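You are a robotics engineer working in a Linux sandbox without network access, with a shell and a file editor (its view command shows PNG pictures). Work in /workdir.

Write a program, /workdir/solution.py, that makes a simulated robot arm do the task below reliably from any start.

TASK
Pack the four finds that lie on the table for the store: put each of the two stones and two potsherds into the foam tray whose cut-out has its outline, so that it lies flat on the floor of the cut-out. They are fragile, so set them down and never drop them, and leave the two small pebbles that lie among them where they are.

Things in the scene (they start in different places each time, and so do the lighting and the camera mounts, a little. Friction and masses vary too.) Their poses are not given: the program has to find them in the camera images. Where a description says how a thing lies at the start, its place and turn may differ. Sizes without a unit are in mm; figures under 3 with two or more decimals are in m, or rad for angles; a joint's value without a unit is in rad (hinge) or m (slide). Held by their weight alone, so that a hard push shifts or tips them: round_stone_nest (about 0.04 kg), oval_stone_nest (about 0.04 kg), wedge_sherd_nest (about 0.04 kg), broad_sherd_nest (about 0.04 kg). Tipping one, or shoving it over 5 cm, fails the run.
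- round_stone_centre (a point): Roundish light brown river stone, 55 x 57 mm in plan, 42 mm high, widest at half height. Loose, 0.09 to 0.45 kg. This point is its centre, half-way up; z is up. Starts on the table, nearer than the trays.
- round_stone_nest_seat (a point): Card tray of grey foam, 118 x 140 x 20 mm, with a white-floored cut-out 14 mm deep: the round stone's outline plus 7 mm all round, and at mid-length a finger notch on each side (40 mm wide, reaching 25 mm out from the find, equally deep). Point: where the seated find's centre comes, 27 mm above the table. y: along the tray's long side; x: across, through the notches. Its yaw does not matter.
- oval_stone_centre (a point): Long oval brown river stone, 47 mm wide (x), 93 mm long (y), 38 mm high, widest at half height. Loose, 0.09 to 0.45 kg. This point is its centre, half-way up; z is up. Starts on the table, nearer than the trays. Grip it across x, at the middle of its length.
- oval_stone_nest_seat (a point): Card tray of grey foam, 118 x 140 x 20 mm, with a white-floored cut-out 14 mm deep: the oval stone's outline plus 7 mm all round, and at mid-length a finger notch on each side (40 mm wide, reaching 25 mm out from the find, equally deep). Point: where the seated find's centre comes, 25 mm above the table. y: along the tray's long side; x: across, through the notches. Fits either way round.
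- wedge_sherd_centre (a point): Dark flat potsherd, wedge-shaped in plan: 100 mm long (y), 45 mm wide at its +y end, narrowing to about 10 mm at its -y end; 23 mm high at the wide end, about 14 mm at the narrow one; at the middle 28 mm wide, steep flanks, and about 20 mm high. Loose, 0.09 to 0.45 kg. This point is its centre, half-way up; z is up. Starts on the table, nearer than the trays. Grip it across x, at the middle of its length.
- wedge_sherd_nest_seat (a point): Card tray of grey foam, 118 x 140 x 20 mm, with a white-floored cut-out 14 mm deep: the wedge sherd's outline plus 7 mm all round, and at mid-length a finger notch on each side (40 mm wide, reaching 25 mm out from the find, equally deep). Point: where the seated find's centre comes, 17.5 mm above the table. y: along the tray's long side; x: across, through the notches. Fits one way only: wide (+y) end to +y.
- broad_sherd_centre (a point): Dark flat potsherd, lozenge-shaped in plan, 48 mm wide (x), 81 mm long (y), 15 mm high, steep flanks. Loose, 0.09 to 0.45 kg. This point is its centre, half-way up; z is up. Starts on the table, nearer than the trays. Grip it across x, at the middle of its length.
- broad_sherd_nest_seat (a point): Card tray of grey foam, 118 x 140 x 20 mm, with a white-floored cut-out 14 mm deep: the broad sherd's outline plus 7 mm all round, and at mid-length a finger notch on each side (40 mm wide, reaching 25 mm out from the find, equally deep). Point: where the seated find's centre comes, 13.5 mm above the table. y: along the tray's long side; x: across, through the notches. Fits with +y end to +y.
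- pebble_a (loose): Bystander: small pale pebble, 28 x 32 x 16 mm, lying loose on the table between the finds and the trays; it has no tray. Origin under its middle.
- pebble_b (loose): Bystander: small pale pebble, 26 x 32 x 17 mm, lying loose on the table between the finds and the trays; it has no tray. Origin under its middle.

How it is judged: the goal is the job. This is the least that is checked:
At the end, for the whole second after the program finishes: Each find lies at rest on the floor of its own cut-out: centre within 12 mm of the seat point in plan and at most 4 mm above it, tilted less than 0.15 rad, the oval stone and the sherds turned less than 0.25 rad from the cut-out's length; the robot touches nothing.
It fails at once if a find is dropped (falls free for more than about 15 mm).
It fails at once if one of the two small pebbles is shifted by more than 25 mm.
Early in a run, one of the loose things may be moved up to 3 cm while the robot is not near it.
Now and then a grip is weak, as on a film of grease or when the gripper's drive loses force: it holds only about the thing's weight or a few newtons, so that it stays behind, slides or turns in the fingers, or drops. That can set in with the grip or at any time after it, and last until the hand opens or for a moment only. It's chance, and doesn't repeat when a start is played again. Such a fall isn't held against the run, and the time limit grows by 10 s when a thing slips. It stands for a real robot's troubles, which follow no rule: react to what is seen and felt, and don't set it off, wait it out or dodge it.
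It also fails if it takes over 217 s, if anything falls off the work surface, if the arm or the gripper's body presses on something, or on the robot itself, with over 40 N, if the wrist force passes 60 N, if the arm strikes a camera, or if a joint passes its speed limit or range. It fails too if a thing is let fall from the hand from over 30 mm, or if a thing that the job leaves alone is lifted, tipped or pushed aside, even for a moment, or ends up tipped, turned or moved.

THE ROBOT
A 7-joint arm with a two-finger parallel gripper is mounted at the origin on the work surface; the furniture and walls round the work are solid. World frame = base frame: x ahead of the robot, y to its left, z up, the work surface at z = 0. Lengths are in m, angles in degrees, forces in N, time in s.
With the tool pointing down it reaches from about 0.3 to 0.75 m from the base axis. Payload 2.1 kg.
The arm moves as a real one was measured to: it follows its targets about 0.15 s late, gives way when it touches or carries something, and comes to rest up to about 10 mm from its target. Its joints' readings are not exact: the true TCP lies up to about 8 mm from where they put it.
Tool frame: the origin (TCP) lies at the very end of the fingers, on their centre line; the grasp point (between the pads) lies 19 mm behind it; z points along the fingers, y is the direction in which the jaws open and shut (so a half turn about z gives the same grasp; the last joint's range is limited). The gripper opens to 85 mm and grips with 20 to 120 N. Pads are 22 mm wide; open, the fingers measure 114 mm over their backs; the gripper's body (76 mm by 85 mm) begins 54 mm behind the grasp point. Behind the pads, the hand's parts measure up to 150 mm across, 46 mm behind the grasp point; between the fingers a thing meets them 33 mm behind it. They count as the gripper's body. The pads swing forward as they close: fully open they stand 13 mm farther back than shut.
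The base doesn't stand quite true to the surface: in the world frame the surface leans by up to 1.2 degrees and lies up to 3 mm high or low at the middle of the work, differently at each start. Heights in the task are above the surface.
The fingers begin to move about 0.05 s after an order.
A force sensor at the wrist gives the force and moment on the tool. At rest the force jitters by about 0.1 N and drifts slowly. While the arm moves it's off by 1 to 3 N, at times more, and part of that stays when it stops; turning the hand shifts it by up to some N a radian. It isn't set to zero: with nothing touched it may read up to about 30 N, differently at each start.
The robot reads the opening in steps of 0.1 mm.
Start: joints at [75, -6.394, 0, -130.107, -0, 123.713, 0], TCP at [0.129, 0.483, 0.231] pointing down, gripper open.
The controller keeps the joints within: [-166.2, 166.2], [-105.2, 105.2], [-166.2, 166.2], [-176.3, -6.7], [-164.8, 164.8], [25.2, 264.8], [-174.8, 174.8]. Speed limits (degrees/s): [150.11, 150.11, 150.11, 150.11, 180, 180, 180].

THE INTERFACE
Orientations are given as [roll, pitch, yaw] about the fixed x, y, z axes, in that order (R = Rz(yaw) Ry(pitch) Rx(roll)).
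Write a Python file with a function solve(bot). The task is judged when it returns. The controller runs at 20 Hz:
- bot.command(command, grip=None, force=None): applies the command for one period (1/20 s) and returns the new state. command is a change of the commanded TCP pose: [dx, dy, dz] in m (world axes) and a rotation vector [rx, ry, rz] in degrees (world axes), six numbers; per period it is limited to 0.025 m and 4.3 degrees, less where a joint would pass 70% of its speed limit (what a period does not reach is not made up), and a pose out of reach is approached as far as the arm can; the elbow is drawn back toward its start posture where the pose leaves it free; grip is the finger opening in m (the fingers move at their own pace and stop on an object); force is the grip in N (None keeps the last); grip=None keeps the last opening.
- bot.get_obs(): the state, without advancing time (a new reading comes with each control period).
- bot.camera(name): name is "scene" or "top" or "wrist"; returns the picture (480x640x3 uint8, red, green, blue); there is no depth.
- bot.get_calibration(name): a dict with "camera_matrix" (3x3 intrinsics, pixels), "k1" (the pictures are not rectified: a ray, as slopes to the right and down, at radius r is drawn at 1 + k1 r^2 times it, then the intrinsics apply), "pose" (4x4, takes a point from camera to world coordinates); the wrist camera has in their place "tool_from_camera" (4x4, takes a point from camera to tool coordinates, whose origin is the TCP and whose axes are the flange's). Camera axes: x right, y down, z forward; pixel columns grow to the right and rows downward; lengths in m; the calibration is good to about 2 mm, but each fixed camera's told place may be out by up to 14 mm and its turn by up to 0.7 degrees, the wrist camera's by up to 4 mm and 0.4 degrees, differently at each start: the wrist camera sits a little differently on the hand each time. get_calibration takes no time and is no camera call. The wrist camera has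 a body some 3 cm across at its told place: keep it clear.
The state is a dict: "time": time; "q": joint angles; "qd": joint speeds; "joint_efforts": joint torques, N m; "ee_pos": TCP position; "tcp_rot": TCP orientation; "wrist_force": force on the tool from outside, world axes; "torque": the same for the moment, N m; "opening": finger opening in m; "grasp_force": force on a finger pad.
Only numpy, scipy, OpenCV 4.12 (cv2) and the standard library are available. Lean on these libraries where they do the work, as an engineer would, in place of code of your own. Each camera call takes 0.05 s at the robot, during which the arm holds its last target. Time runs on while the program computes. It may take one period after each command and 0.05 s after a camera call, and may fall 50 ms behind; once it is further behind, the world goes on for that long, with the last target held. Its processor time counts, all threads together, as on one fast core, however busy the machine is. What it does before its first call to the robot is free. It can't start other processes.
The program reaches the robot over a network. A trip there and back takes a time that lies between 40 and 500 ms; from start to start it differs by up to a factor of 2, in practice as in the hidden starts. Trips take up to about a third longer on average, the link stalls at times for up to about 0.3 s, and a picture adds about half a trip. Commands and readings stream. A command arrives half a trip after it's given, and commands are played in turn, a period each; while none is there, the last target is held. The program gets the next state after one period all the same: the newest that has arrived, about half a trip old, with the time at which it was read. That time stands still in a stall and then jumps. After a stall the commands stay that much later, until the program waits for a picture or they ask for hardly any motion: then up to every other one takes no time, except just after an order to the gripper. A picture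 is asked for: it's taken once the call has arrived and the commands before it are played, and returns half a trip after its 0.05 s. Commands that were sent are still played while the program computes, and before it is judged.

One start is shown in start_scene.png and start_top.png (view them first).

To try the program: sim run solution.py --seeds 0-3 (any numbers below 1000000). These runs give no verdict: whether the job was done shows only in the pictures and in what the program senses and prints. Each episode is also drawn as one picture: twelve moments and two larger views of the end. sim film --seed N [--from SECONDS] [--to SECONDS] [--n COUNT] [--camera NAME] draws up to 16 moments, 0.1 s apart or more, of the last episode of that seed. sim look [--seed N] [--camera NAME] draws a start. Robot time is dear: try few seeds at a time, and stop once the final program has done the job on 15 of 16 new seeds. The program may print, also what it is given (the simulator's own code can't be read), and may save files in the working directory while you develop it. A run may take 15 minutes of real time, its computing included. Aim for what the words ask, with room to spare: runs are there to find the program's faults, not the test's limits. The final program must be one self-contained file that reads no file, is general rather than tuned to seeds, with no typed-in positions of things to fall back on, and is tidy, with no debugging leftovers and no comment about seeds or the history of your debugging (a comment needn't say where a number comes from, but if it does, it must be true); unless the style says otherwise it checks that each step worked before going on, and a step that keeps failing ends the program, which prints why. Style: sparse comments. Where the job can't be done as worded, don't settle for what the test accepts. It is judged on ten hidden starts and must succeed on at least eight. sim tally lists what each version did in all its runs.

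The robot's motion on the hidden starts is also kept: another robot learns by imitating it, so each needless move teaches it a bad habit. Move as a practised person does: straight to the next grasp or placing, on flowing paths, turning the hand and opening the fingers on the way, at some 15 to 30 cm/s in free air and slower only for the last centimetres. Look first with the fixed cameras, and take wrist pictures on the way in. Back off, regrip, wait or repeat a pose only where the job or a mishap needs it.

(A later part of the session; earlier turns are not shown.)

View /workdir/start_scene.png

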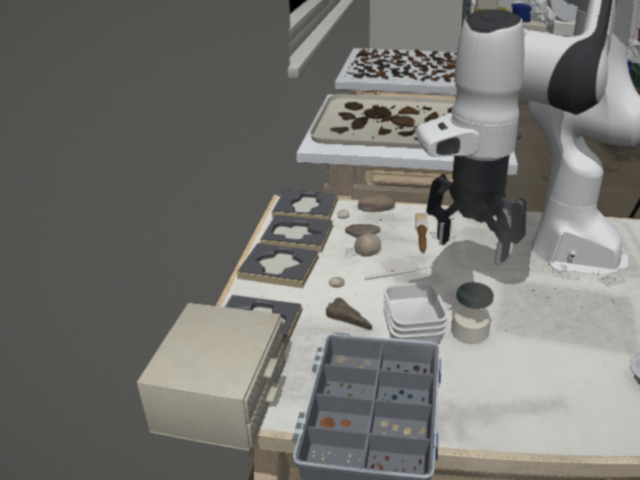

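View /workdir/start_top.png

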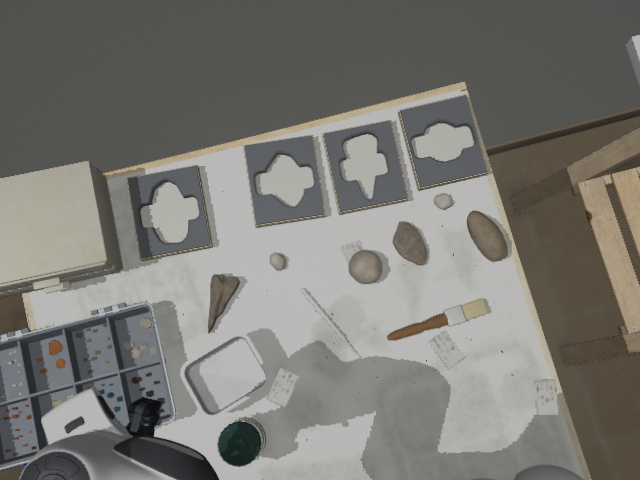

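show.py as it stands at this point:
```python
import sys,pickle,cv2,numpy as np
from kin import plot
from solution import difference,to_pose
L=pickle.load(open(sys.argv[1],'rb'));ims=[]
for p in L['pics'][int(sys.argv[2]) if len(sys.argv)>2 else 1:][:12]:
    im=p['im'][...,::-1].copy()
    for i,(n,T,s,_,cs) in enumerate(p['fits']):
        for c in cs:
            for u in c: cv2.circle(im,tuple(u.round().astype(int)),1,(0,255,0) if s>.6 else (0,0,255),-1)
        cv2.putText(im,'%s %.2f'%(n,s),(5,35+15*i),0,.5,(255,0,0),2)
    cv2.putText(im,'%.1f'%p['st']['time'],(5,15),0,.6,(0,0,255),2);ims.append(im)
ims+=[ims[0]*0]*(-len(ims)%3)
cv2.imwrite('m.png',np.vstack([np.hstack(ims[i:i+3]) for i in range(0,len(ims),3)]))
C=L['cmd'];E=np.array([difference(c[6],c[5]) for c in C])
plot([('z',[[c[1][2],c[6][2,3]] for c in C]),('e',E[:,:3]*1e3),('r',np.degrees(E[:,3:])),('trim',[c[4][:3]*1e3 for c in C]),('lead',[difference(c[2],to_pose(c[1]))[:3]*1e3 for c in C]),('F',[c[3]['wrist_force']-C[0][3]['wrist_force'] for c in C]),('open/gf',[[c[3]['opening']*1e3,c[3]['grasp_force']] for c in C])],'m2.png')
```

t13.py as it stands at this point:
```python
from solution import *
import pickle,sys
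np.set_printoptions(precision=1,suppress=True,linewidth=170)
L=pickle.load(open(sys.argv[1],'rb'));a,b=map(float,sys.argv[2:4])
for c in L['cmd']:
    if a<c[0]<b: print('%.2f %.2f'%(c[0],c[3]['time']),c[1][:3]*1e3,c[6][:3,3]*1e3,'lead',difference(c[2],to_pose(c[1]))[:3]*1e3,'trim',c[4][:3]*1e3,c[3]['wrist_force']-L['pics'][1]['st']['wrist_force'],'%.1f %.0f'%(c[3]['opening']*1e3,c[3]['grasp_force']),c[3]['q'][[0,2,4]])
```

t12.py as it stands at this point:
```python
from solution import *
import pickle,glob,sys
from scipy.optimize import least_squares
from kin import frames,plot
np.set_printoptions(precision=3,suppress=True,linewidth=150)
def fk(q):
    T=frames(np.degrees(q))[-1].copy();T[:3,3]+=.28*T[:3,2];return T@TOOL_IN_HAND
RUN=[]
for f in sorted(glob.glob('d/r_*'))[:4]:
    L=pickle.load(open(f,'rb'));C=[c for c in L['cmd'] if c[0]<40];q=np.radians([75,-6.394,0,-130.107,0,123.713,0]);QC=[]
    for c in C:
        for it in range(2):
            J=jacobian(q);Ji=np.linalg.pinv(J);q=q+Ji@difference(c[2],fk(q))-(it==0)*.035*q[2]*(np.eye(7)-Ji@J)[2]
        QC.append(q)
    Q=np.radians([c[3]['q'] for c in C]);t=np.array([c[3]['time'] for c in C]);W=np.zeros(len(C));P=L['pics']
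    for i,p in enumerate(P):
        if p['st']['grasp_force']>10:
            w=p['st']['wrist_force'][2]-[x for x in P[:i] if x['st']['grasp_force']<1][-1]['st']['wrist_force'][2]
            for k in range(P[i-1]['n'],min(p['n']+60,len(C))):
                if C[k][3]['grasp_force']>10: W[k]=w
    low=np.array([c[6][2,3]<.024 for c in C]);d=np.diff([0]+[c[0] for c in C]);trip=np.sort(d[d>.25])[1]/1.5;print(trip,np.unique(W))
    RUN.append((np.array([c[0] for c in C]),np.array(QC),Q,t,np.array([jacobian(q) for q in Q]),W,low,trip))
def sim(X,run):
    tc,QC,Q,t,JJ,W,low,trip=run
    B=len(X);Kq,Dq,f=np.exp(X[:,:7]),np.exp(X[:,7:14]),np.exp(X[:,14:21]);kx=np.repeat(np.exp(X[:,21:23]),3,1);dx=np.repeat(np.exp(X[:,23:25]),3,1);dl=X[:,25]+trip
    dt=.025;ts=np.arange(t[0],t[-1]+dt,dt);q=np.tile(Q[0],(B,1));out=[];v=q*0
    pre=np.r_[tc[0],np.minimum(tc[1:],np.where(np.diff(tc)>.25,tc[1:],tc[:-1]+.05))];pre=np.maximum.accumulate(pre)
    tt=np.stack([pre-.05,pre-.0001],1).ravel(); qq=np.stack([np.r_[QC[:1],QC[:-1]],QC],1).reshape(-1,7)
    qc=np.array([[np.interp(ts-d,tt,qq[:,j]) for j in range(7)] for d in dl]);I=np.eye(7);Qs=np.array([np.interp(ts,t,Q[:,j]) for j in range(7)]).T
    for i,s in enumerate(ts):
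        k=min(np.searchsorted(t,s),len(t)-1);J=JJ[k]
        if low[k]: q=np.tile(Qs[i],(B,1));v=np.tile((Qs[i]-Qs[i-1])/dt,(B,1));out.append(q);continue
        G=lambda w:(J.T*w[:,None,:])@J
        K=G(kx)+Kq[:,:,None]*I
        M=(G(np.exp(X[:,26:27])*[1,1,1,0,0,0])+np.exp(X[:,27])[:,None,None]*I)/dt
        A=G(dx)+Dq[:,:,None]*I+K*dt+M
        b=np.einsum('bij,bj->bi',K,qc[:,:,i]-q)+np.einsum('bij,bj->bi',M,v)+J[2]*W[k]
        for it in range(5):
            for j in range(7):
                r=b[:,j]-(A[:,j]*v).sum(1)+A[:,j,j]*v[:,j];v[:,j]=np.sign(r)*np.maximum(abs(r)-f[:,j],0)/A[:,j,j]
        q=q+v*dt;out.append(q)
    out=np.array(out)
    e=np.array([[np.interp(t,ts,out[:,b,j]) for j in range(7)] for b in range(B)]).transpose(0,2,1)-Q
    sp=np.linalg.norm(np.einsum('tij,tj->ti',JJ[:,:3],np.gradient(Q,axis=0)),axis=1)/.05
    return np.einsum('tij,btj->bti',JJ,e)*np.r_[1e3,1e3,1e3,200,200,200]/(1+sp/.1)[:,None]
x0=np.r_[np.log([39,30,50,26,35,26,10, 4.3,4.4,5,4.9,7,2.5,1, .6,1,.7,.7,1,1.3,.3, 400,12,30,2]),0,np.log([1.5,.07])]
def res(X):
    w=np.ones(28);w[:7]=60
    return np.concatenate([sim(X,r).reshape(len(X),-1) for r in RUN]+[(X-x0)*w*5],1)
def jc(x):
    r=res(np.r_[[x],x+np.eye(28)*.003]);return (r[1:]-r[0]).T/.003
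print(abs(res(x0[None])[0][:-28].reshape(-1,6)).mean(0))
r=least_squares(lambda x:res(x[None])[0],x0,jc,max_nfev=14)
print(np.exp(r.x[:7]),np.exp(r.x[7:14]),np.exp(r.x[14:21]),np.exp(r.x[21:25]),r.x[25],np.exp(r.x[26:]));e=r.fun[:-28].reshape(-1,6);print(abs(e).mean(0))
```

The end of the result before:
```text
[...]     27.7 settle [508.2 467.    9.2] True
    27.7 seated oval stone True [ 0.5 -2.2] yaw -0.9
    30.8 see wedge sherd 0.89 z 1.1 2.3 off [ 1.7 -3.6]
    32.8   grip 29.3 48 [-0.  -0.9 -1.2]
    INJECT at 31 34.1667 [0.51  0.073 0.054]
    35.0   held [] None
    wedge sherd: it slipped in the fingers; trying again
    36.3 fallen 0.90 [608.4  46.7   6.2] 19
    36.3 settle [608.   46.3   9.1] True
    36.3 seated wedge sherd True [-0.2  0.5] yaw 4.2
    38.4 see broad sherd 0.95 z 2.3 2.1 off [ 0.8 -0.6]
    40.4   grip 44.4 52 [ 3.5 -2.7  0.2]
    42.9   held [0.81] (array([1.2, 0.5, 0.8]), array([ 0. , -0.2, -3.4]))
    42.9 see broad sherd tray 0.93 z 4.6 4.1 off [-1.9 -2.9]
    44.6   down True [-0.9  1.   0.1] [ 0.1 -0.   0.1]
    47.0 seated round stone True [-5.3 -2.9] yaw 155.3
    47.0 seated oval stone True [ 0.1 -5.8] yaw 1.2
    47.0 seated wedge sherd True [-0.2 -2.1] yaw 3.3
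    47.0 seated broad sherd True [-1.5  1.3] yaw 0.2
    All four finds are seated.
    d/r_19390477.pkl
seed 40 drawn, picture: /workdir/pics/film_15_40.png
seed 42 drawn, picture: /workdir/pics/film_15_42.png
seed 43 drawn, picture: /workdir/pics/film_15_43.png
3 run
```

```bash
cd /workdir; python3 show.py d/r_19465633.pkl 1; cp m.png a.png; python3 show.py d/r_19477124.pkl 9; python3 t13.py d/r_19477124.pkl 47 49.7 | cut -c1-150 | awk 'NR%3==0'; python3 t13.py d/r_19465633.pkl 11 13.4 | cut -c1-150 | awk 'NR%3==0'
```

View /workdir/a.png

View /workdir/m.png

```text
47.15 47.15 [493.3  97.3  85.1] [487.   97.4 111.1] lead [8.2 2.9 1.3] trim [ 1.   2.3 -1.1] [0.4 0.  0. ] 63.3 0 [11.5 -0.1 -0. ]
47.30 47.30 [494.1  97.1  62.6] [487.   97.4 111.2] lead [7.8 2.7 2.6] trim [ 1.   2.5 -0.8] [0.4 0.  0.1] 63.3 0 [11.5 -0.1 -0. ]
47.45 47.45 [494.1  97.1  42.3] [487.7  97.5 110.3] lead [6.9 3.1 0.6] trim [ 1.   2.7 -0.7] [ 0.4 -0.2  0.9] 63.3 0 [11.5 -0.1 -0. ]
47.60 47.60 [494.1  97.1  29.2] [489.9  98.  100.1] lead [ 7.1  3.7 -2.2] trim [ 1.   2.9 -0.8] [ 0.  -0.   1.2] 63.3 0 [11.5 -0.1 -0. ]
47.75 47.75 [494.1  97.1  20.8] [492.3  97.8  79.7] lead [ 6.4  3.8 -3.7] trim [ 1.1  2.8 -0.7] [ 0.1 -0.4  0.6] 63.3 0 [11.5 -0.2 -0. ]
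47.90 47.90 [494.1  97.1  15.5] [492.3  97.6  55.5] lead [ 5.9  4.  -4.7] trim [ 1.2  2.8 -0.7] [-0.3 -0.   0.1] 63.3 0 [11.5 -0.2  0. ]
48.05 48.05 [494.1  97.1  12.1] [491.7  97.4  34.5] lead [ 5.8  4.1 -5.3] trim [ 1.4  2.7 -0.7] [ 0.2  0.2 -1. ] 63.3 0 [11.5 -0.2  0. ]
48.20 48.20 [494.1  97.1  10.9] [492.7  97.6  21.8] lead [ 5.4  4.2 -6.3] trim [ 1.6  2.7 -0.7] [ 0.   0.1 -0.4] 63.3 0 [11.5 -0.2  0. ]
48.35 48.35 [494.1  97.1  10.9] [493.2  97.7  15.1] lead [ 5.4  4.3 -6.3] trim [ 1.6  2.7 -0.7] [-0.5  0.   3.6] 63.3 2 [11.5 -0.2  0.1]
48.50 48.50 [494.1  97.1  10.9] [494.3  97.9  14.9] lead [ 5.4  4.3 -6.3] trim [ 1.6  2.7 -0.7] [-1.2 -0.4  6.3] 63.3 3 [11.5 -0.2  0.1]
48.65 48.65 [494.1  97.1  10.9] [495.6  97.6  15.6] lead [ 5.4  4.2 -6.3] trim [ 1.6  2.7 -0.7] [-2.5 -3.9 17.8] 58.4 9 [11.5 -0.3  0.1]
48.80 48.80 [494.1  97.1  10.9] [498.5  96.8  17.3] lead [ 5.4  4.2 -6.3] trim [ 1.6  2.7 -0.7] [-2.  -4.6 20.1] 49.3 10 [11.4 -0.4  0.1]
48.95 48.94 [494.1  97.1  10.9] [500.4  96.2  18.6] lead [ 5.4  4.2 -6.3] trim [ 1.6  2.7 -0.7] [-1.8 -5.9 21.7] 41.1 11 [11.4 -0.5  0.1]
49.10 49.10 [494.1  97.1  10.9] [503.3  95.5  20.6] lead [ 5.4  4.2 -6.3] trim [ 1.6  2.7 -0.7] [-0.1 -5.  18.4] 17.8 9 [11.4 -0.6  0.1]
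49.25 49.25 [494.1  97.1  10.9] [503.6  95.5  20.6] lead [ 5.4  4.1 -6.3] trim [ 1.6  2.7 -0.7] [ 1.  -3.6 13.7] 0.1 7 [11.4 -0.6  0.1]
49.40 49.39 [494.1  97.1  10.9] [503.6  95.5  20.6] lead [ 5.4  4.1 -6.3] trim [ 1.6  2.7 -0.7] [ 0.9 -3.6 13.7] 0.0 7 [11.4 -0.6  0.1]
49.55 49.55 [494.1  97.1  10.9] [503.6  95.5  20.6] lead [ 5.5  4.  -6.3] trim [ 1.6  2.7 -0.7] [ 0.8 -3.7 13.7] 0.0 7 [11.4 -0.6  0.1]
11.37 11.37 [433.9 207.6 105.2] [430.3 209.7 110.2] lead [3.8 0.3 0.3] trim [ 1.3 -1.4 -0.1] [ 0.2 -0.  -0.2] 71.8 0 [26. -0.  0.]
11.52 11.52 [439.8 208.8  90.2] [430.3 209.7 110.1] lead [ 8.2 -1.2  0.4] trim [ 1.6 -1.8  0. ] [ 0.1 -0.1 -0.1] 71.8 0 [26. -0.  0.]
11.67 11.67 [444.  209.7  68.2] [430.3 209.7 110.2] lead [ 9.9 -1.6  2.9] trim [ 2.  -2.3  0.2] [ 0.1 -0.  -0.1] 68.0 0 [26. -0.  0.]
11.82 11.82 [444.3 209.8  46.2] [431.3 209.3 109.4] lead [ 9.8 -2.   2.6] trim [ 2.3 -2.7  0.3] [-0.1 -0.1  0.4] 67.8 0 [26.  -0.1  0. ]
11.97 11.97 [444.3 209.8  30.5] [436.1 206.6  99.5] lead [ 9.1 -2.1 -0.5] trim [ 2.4 -2.9  0.3] [-0.1 -0.3  0.5] 67.8 0 [25.8 -0.4  0. ]
12.12 12.12 [444.3 209.8  20.6] [443.  204.5  79.5] lead [ 8.2 -1.9 -2.3] trim [ 2.4 -2.6  0.3] [ 0.1 -0.5  0.5] 67.8 0 [25.4 -0.6  0. ]
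12.27 12.27 [444.3 209.8  14.3] [444.7 204.   54.6] lead [ 7.5 -1.5 -3.4] trim [ 2.3 -2.1  0.3] [0.7 0.2 0.5] 67.8 0 [25.2 -0.6  0. ]
12.42 12.42 [444.3 209.8  10.3] [444.5 203.7  33.1] lead [ 7.1 -0.9 -4.1] trim [ 2.3 -1.5  0.3] [ 0.2 -0.5 -1.1] 67.8 0 [25.2 -0.6  0. ]
12.57 12.57 [444.3 209.8   7.9] [445.1 203.9  20.2] lead [ 6.7 -0.2 -4.7] trim [ 2.2 -0.7  0.3] [0.6 2.3 5.7] 67.8 4 [25.2 -0.6  0. ]
12.72 12.72 [444.3 209.8   7.9] [448.8 206.   18. ] lead [ 6.4 -0.2 -5.3] trim [ 2.2 -0.7  0.3] [0.  1.6 5.5] 67.8 2 [25.2 -0.5  0. ]
12.87 12.87 [444.3 209.8   7.9] [449.5 207.3  16.8] lead [ 6.3 -0.2 -5.3] trim [ 2.2 -0.7  0.3] [0.7 2.4 6.9] 67.8 3 [25.2 -0.4  0. ]
13.02 13.02 [444.3 209.8   7.9] [447.  206.7  11.4] lead [ 6.3 -0.1 -5.3] trim [ 2.2 -0.7  0.3] [ 0.2 -0.3  0.2] 62.8 0 [25.2 -0.4  0. ]
13.17 13.17 [444.3 209.8   7.9] [444.7 205.7   4.4] lead [ 6.3 -0.  -5.3] trim [ 2.2 -0.7  0.3] [-0.7  0.5 -0.9] 53.9 0 [25.2 -0.4  0.1]
13.32 13.32 [444.3 209.8   7.9] [445.9 206.    4.3] lead [ 6.2  0.  -5.3] trim [ 2.2 -0.7  0.3] [-0.   0.3 -1.8] 49.5 52 [25.2 -0.4  0.1]
```

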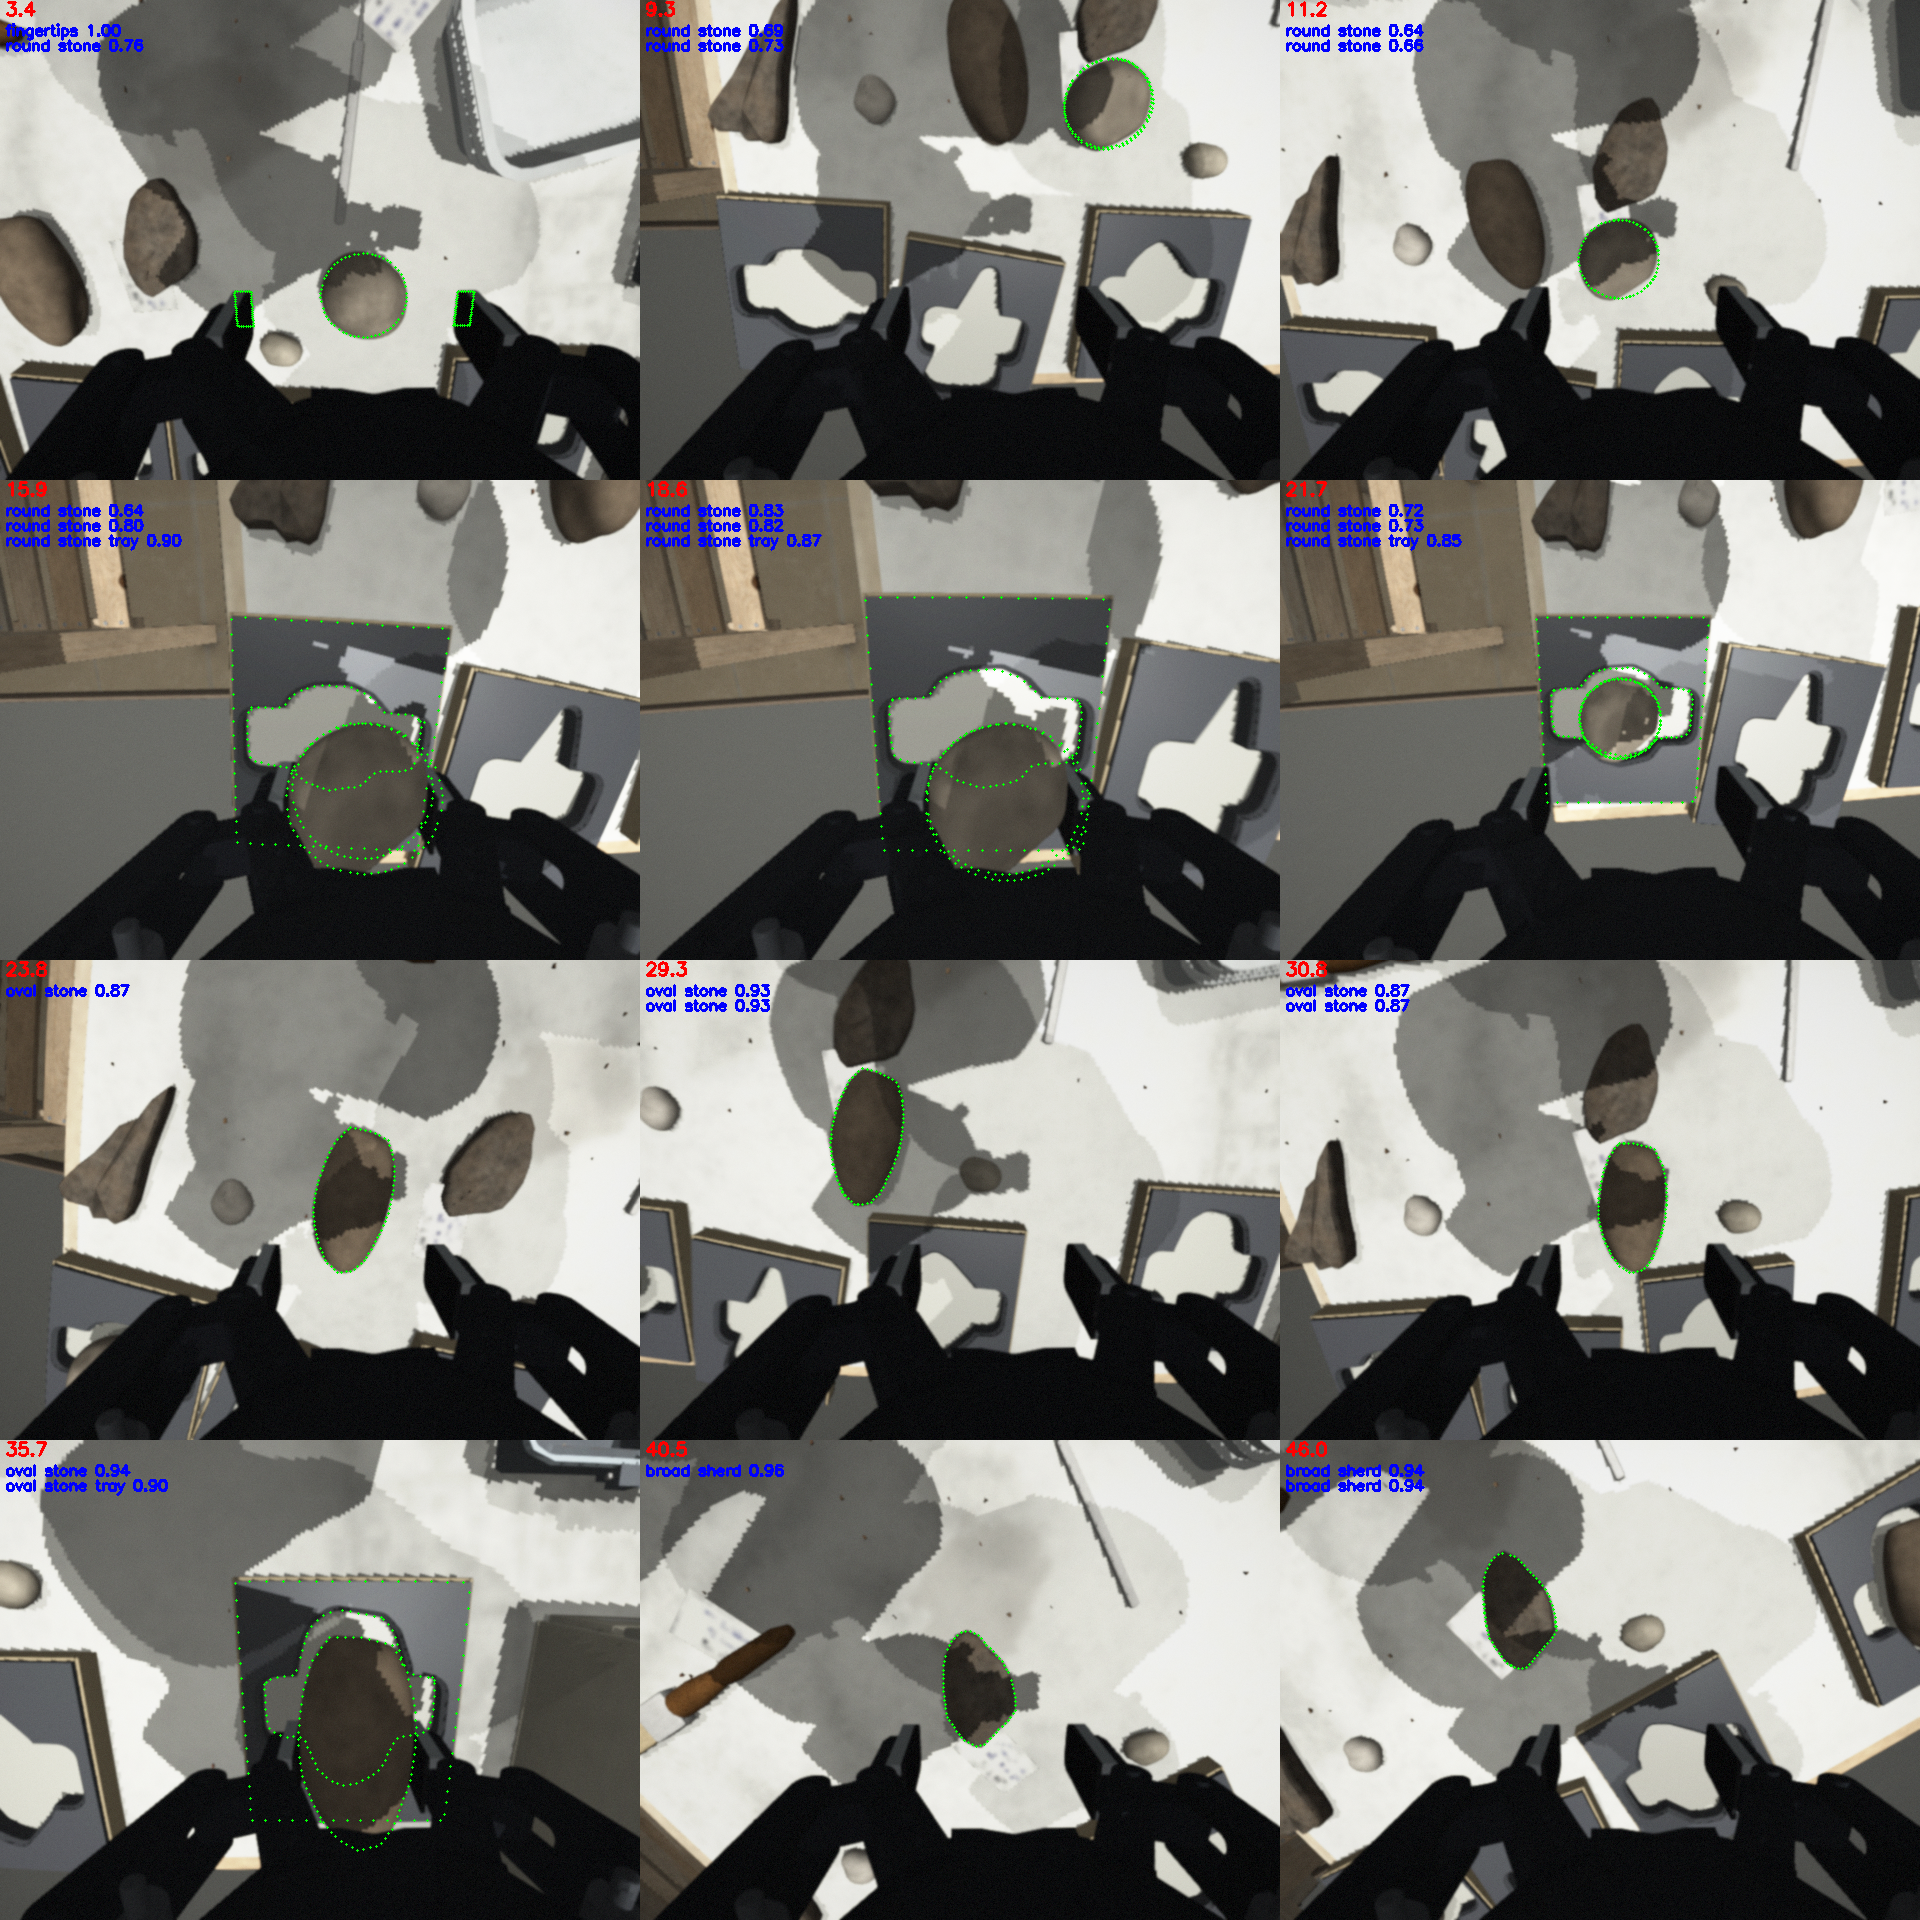

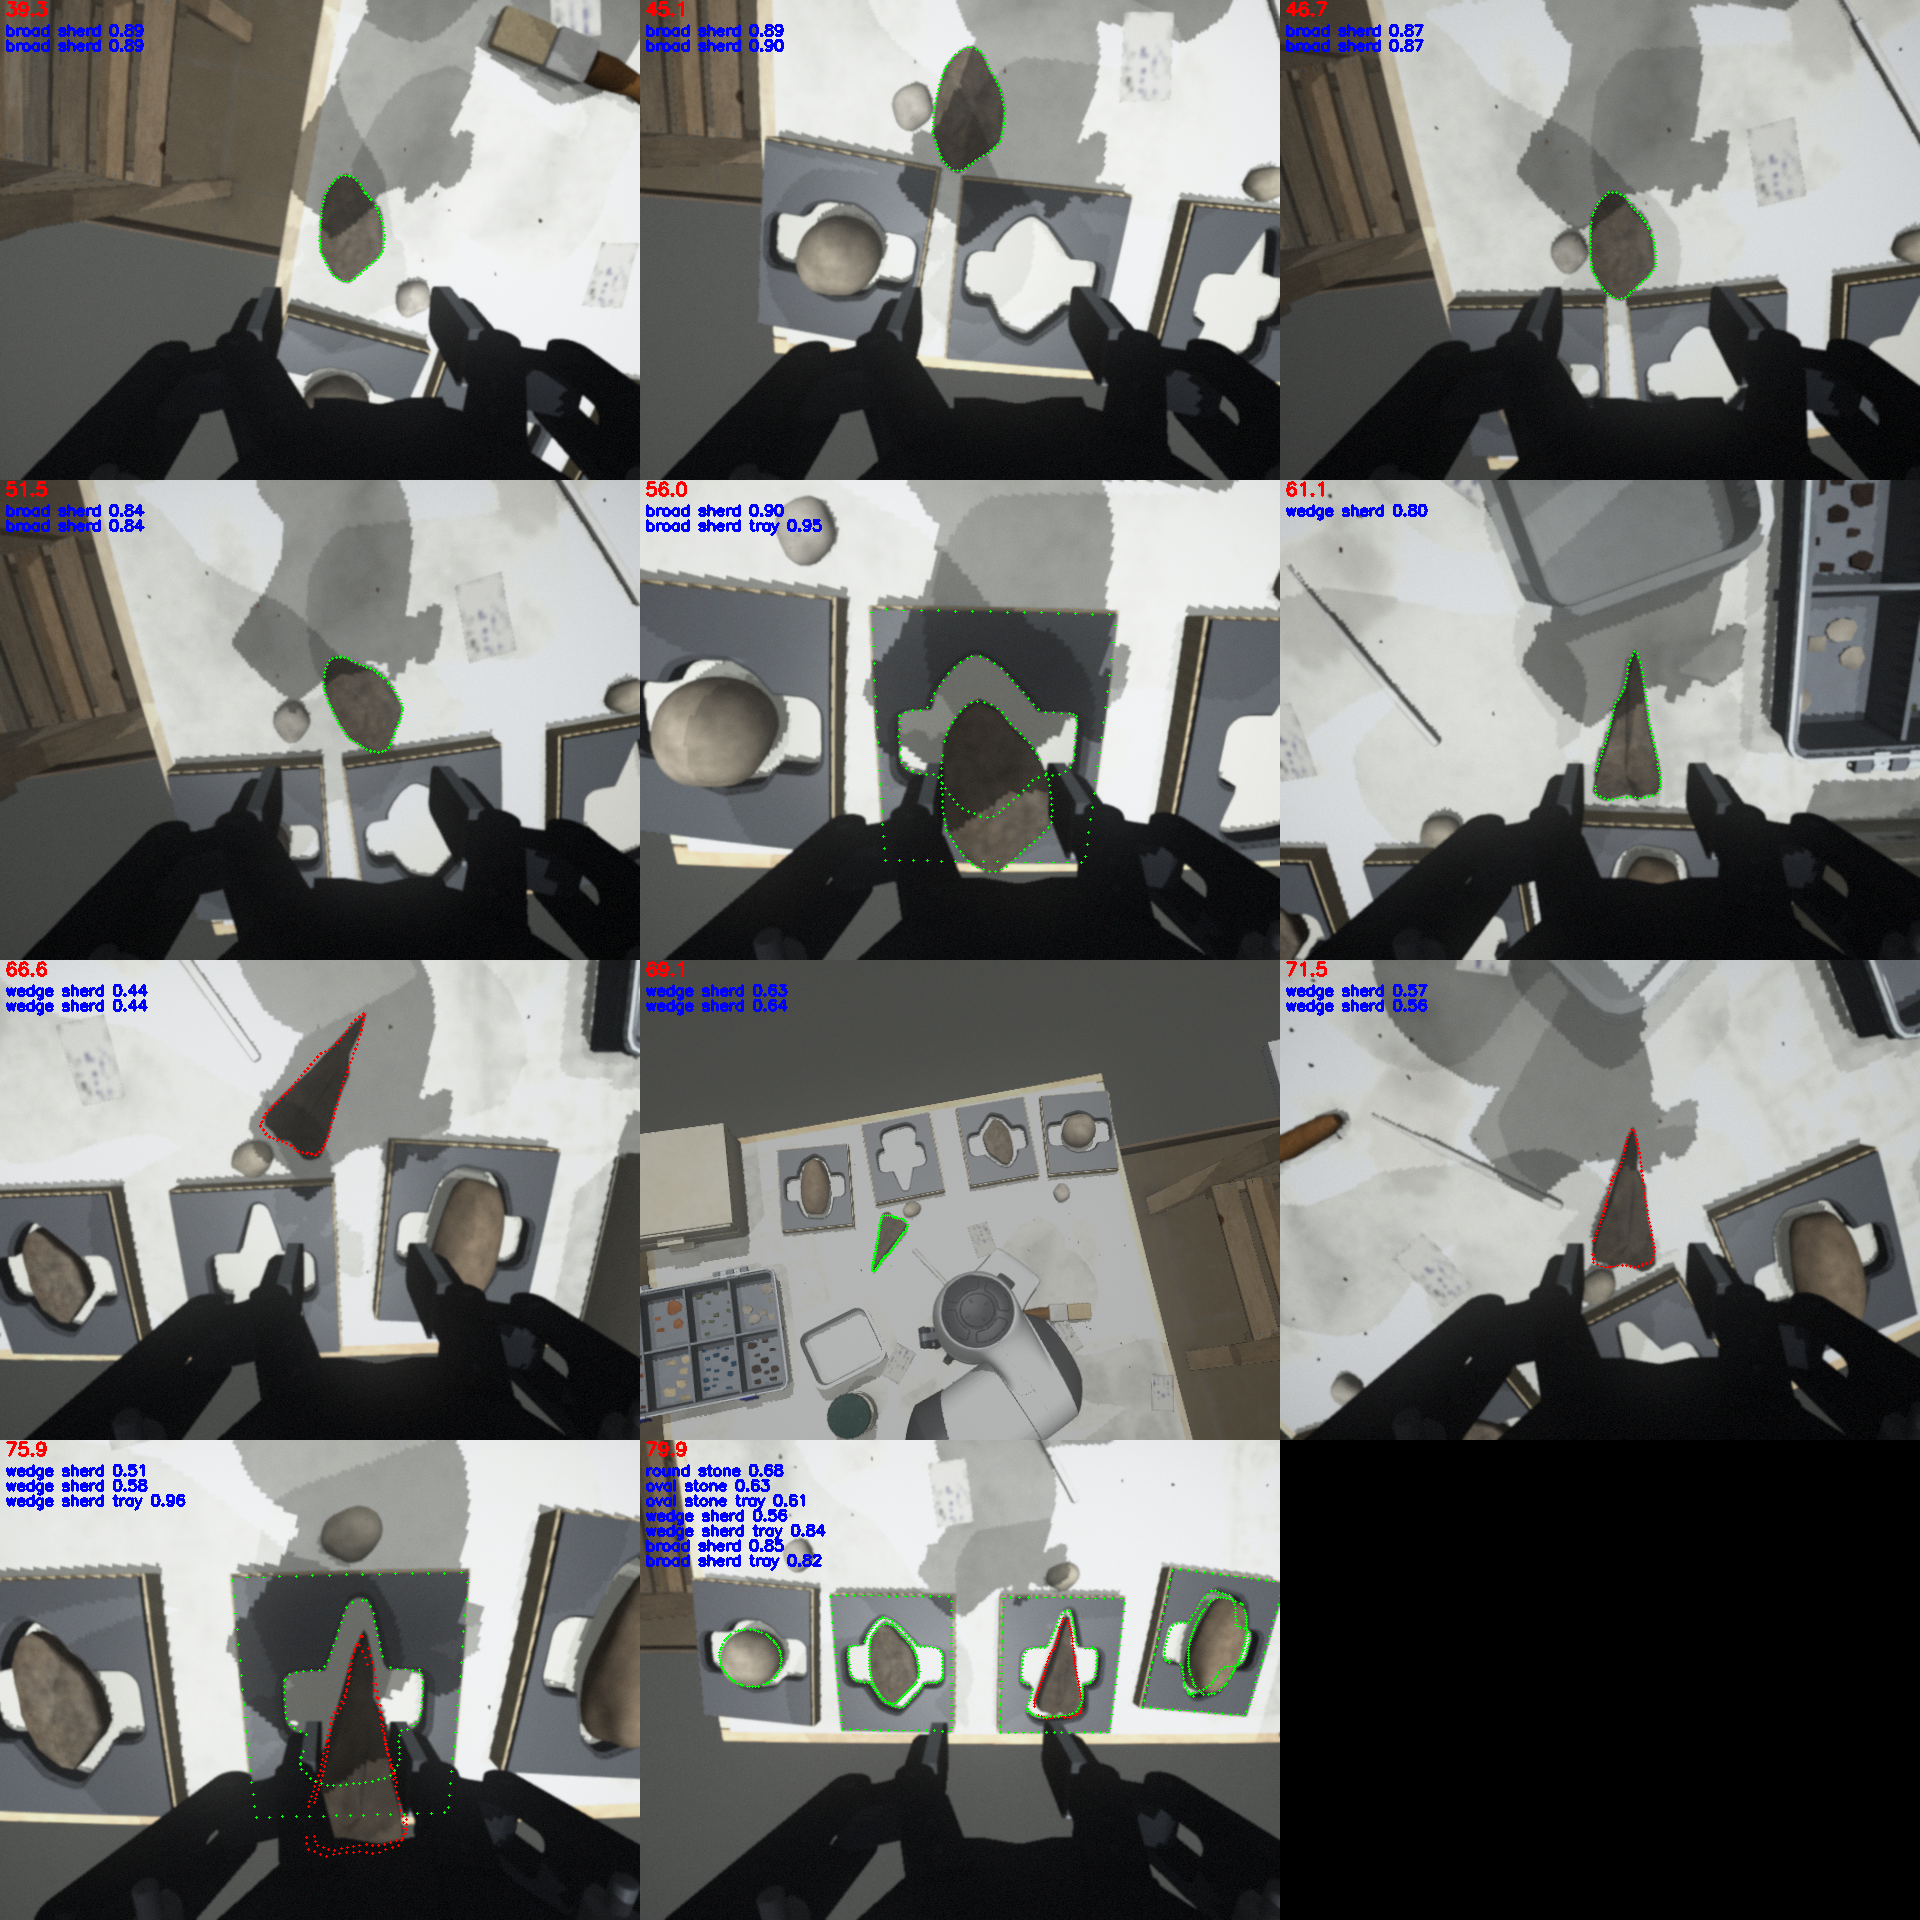

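```bash
cd /workdir; python3 - <<'E'
s=open('t12.py').read().split('x0=np')[0].replace("sorted(glob.glob('d/r_*'))[:4]","['d/r_19465633.pkl','d/r_18930151.pkl']").replace("c[0]<40","c[0]<80")
s=s.replace("    e=np.array([[np.interp(t,ts","    return ts,out[:,0]\n    e=np.array([[np.interp(t,ts")
exec(s)
x=np.r_[np.log([56.257,34.165,363.449,60.723,48.369,69.607,8.987,2.469,4.067,66.64,10.298,4.91,6.66,.937,.517,1.225,3.167,.689,1.241,2.344,.296,430,10.1,1.8,1.06]),.02,np.log([3.33,.094])]
np.set_printoptions(precision=1)
for r,f in zip(RUN,['d/r_19465633.pkl','d/r_18930151.pkl']):
    ts,Q=sim(x[None],r);at=lambda t:fk(np.array([np.interp(t,ts,Q[:,j]) for j in range(7)]))
    for p in pickle.load(open(f,'rb'))['pics'][1:14]:
        t=p['st']['time'];print('%.1f'%t,difference(at(t-.22),at(t))[:3]*1e3,difference(at(t-.12),at(t))[:3]*1e3,abs(p['st']['qd']).max().round(1))
E
python3 t13.py d/r_18165203.pkl 6.3 8 | cut -c1-10,30-52,105-145;python3 t13.py d/r_19477124.pkl 6.1 7.4 | cut -c1-10,30-52,105-145; python3 -c "
import pickle
L=pickle.load(open('d/r_18165203.pkl','rb'));print(L['pics'][1]['fits'][1][1][:3,3])"
```

```text
0.3943999999999998 [-3.144 -2.646 -2.276 -2.274 -2.022 -0.855  0.   ]
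0.3944666666666639 [-2.848 -2.694 -1.847 -1.107  0.   ]
3.4 [-0.9 -0.1 -0.4] [-0.5  0.2 -0.2] 0.9
9.3 [2.4 7.8 2.9] [0.6 6.5 1.9] 2.0
11.2 [-0.8 -0.  -1.9] [-1.   1.  -0.6] 0.1
15.9 [-0.  -0.4  0.4] [ 0.2 -0.3  0.2] 0.1
18.6 [ 2.2  0.  -1.4] [2.7 0.2 1.8] 3.0
21.7 [2.2 0.2 1.7] [0.9 0.1 0.7] 0.3
23.8 [-0.8 -0.2 -1.8] [-0.5 -0.1 -0.7] 0.5
29.3 [ 5.6 -1.8 -0.2] [ 3.8 -2.3  1.5] 2.0
30.8 [-0.4 -2.2 -2.8] [ 0.  -2.2 -1.2] 1.2
35.7 [-0.5  0.   0.3] [-0.3  0.4  0.2] 0.1
40.5 [-0.5 -0.4 -0.8] [-0.2 -0.1 -0.2] 0.4
46.0 [-1.8 -0.1 -3. ] [-0.9 -0.2 -1.3] 1.4
47.4 [-2.1 -1.3 -4.7] [-1.4 -0.8 -2. ] 0.1
3.8 [-0.9 -0.1 -0.5] [-0.5  0.1 -0.2] 1.0
9.3 [-0.2 -0.  -0.1] [-0. -0. -0.] 0.5
13.8 [-0.4 -0.6 -1.4] [-0.4  0.3 -0.4] 0.1
19.2 [-0.2 -0.1  0.1] [-0.  0.  0.] 0.3
23.9 [-0.4 -0.3 -1. ] [-0.2 -0.1 -0.3] 0.1
28.2 [ 0.1 -0.3  1.2] [0.6 0.1 0.8] 0.5
33.5 [-0.2  0.5 -0.6] [-0.1  0.4 -0.2] 0.5
38.0 [-0.4  1.8  0.8] [-0.2  1.8  0.5] 0.4
42.2 [-2.7  9.3  0.3] [-1.5  4.5  0.1] 1.0
44.7 [-0.2 -1.1 -0.9] [-0.1 -0.3 -0.3] 0.1
47.5 [0. 0. 0.] [0. 0. 0.] 0.1
6.34 6.34  [403.8 219.4   6.6] le 55.2 6 [38.7 -9.1  5.6]
6.39 6.39  [404.5 220.    7.4] le 53.3 53 [38.7 -9.   5.6]
6.44 6.44  [404.5 220.3   7.3] le 53.3 53 [38.7 -9.   5.6]
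6.49 6.49  [404.5 220.3   7.2] le 53.3 53 [38.7 -9.   5.6]
6.54 6.54  [404.5 220.3   7.1] le 53.3 53 [38.7 -9.   5.6]
6.59 6.59  [404.5 220.4   7.2] le.7] 53.3 53 [38.7 -9.   5.6]
6.64 6.64  [404.4 220.3   7.1] le.4] 53.3 53 [38.6 -8.9  5.6]
6.69 6.69  [404.5 220.3   7.1] le.4] 53.3 53 [38.5 -8.8  5.6]
6.74 6.74  [404.5 220.3   7.1] le.8] 53.3 53 [38.4 -8.7  5.5]
6.79 6.79  [404.5 220.3   7.1] le.8] 53.3 53 [38.3 -8.6  5.4]
6.84 6.84  [404.5 220.3   7.1] le.6] 53.3 53 [38.1 -8.5  5.4]
6.89 6.89  [404.5 220.3   7.1] le.2] 53.3 53 [38.  -8.4  5.3]
6.94 6.94  [404.5 220.3   7.1] le. ] 53.3 53 [37.9 -8.3  5.3]
6.99 6.99  [404.5 220.3   7.1] le.8] 53.3 53 [37.8 -8.2  5.2]
7.04 7.04  [404.5 220.3   7.1] le.5] 53.3 53 [37.6 -8.1  5.1]
7.09 7.09  [404.6 220.3   7.2] le.6] 53.3 53 [37.5 -7.9  5.1]
7.14 7.14  [404.6 220.4   7.2] le.8] 53.3 53 [37.4 -7.8  5. ]
7.19 7.19  [404.7 220.4   7.3] le.8] 53.3 53 [37.3 -7.7  4.8]
7.24 7.24  [404.9 220.5   7.8] le.6] 53.3 53 [37.2 -7.7  4.6]
7.29 7.29  [404.8 220.4   9.3] le.4] 53.3 53 [37.2 -7.7  4.2]
7.34 7.34  [404.4 220.6  12.4] le.7] 53.3 53 [37.2 -7.7  3.7]
7.39 7.39  [404.4 221.   17.5] le.8] 53.3 53 [37.2 -7.7  3.2]
7.44 7.44  [405.  221.6  24.3] le.7] 51.5 45 [37.1 -7.7  2.8]
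7.49 7.49  [407.  223.1  32.9] le.6] 44.6 41 [37.  -7.7  2.6]
7.54 7.54  [412.6 226.4  44.6] le 37.1 0 [36.9 -7.7  2.5]
7.59 7.59  [415.5 227.8  53.1] le.8] 29.1 0 [36.7 -7.7  2.5]
7.64 7.64  [418.  228.6  57.4] le.2] 21.1 0 [36.5 -7.6  2.5]
7.69 7.69  [421.  229.9  58.5] le.4] 13.0 0 [36.3 -7.4  2.5]
7.74 7.74  [425.6 232.4  57.9] le 5.1 0 [36.1 -7.2  2.5]
7.79 7.79  [432.2 236.3  56.1] le 0.3 0 [35.8 -6.9  2.5]
7.84 7.84  [440.8 241.5  54. ] le0 0 [35.6 -6.6  2.5]
7.89 7.89  [451.1 247.9  51.9] le 0.0 0 [35.4 -6.3  2.6]
7.94 7.94  [462.4 255.2  50.2] le 0.0 0 [35.3 -6.1  2.6]
7.99 7.99  [474.2 262.9  48.9] le 0.0 0 [35.1 -5.9  2.7]
6.15 6.15  [413.9 221.5  12.4] le.7] 43.6 51 [37.4 -8.4  5.4]
6.20 6.20  [413.9 221.5  12.4] le.3] 43.6 51 [37.4 -8.4  5.4]
6.25 6.25  [413.9 221.5  12.4] le.7] 43.6 51 [37.4 -8.3  5.4]
6.30 6.30  [413.9 221.5  12.3] le  2.7] 43.6 52 [37.3 -8.2  5.3]
6.35 6.35  [413.9 221.5  12.3] le  3.9] 43.6 52 [37.2 -8.2  5.3]
6.40 6.39  [413.8 221.5  12.3] le  4.8] 43.6 52 [37.1 -8.1  5.2]
6.45 6.45  [413.9 221.5  12.3] le  6.3] 43.6 52 [37.  -8.   5.1]
6.50 6.49  [413.9 221.6  12.3] le  6.1] 43.6 52 [36.9 -7.9  5.1]
6.55 6.54  [413.9 221.5  12.3] le  5.9] 43.6 52 [36.8 -7.8  5. ]
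6.60 6.60  [413.9 221.5  12.3] le  5.5] 43.6 52 [36.6 -7.6  4.9]
6.65 6.65  [414.  221.6  12.4] le -1.6] 43.6 51 [36.5 -7.5  4.9]
6.70 6.70  [414.3 221.7  12.6] le -3. ] 43.6 51 [36.4 -7.4  4.8]
6.75 6.75  [414.6 221.8  12.9] le -3.1] 43.6 51 [36.3 -7.3  4.7]
6.80 6.79  [415.1 221.7  13.5] le -3. ] 43.6 51 [36.2 -7.3  4.6]
6.85 6.85  [415.6 221.3  15.3] le -3.5] 43.6 51 [36.1 -7.3  4.3]
6.90 6.90  [415.4 220.8  18.2] le -4.5] 43.6 51 [36.  -7.3  4. ]
6.95 6.95  [415.3 220.6  22.7] le -4.5] 43.6 51 [35.9 -7.3  3.5]
7.00 7.00  [415.7 221.   29.3] le -2.7] 43.6 31 [35.9 -7.3  3.1]
7.05 7.04  [416.6 221.8  36.5] le -1.9] 39.5 0 [35.8 -7.3  2.7]
7.10 7.10  [418.2 223.1  48.3] le -1.1] 30.3 0 [35.7 -7.3  2.3]
7.15 7.15  [419.5 224.2  59. ] le -1. ] 22.3 0 [35.7 -7.3  2. ]
7.20 7.19  [420.4 225.2  67.5] le -0.5] 15.7 0 [35.7 -7.3  1.8]
7.25 7.24  [421.3 226.8  76.4] le.2] 7.6 0 [35.6 -7.2  1.6]
7.30 7.30  [421.9 229.8  83.8] le. ] 0.4 0 [35.6 -7.   1.5]
7.35 7.35  [422.3 233.3  87.1] le.7] 0.0 0 [35.6 -6.7  1.5]
7.40 7.39  [422.6 236.6  88.3] le  0.8] 0.0 0 [35.6 -6.4  1.5]
[0.40505826 0.21899806 0.00325219]
```

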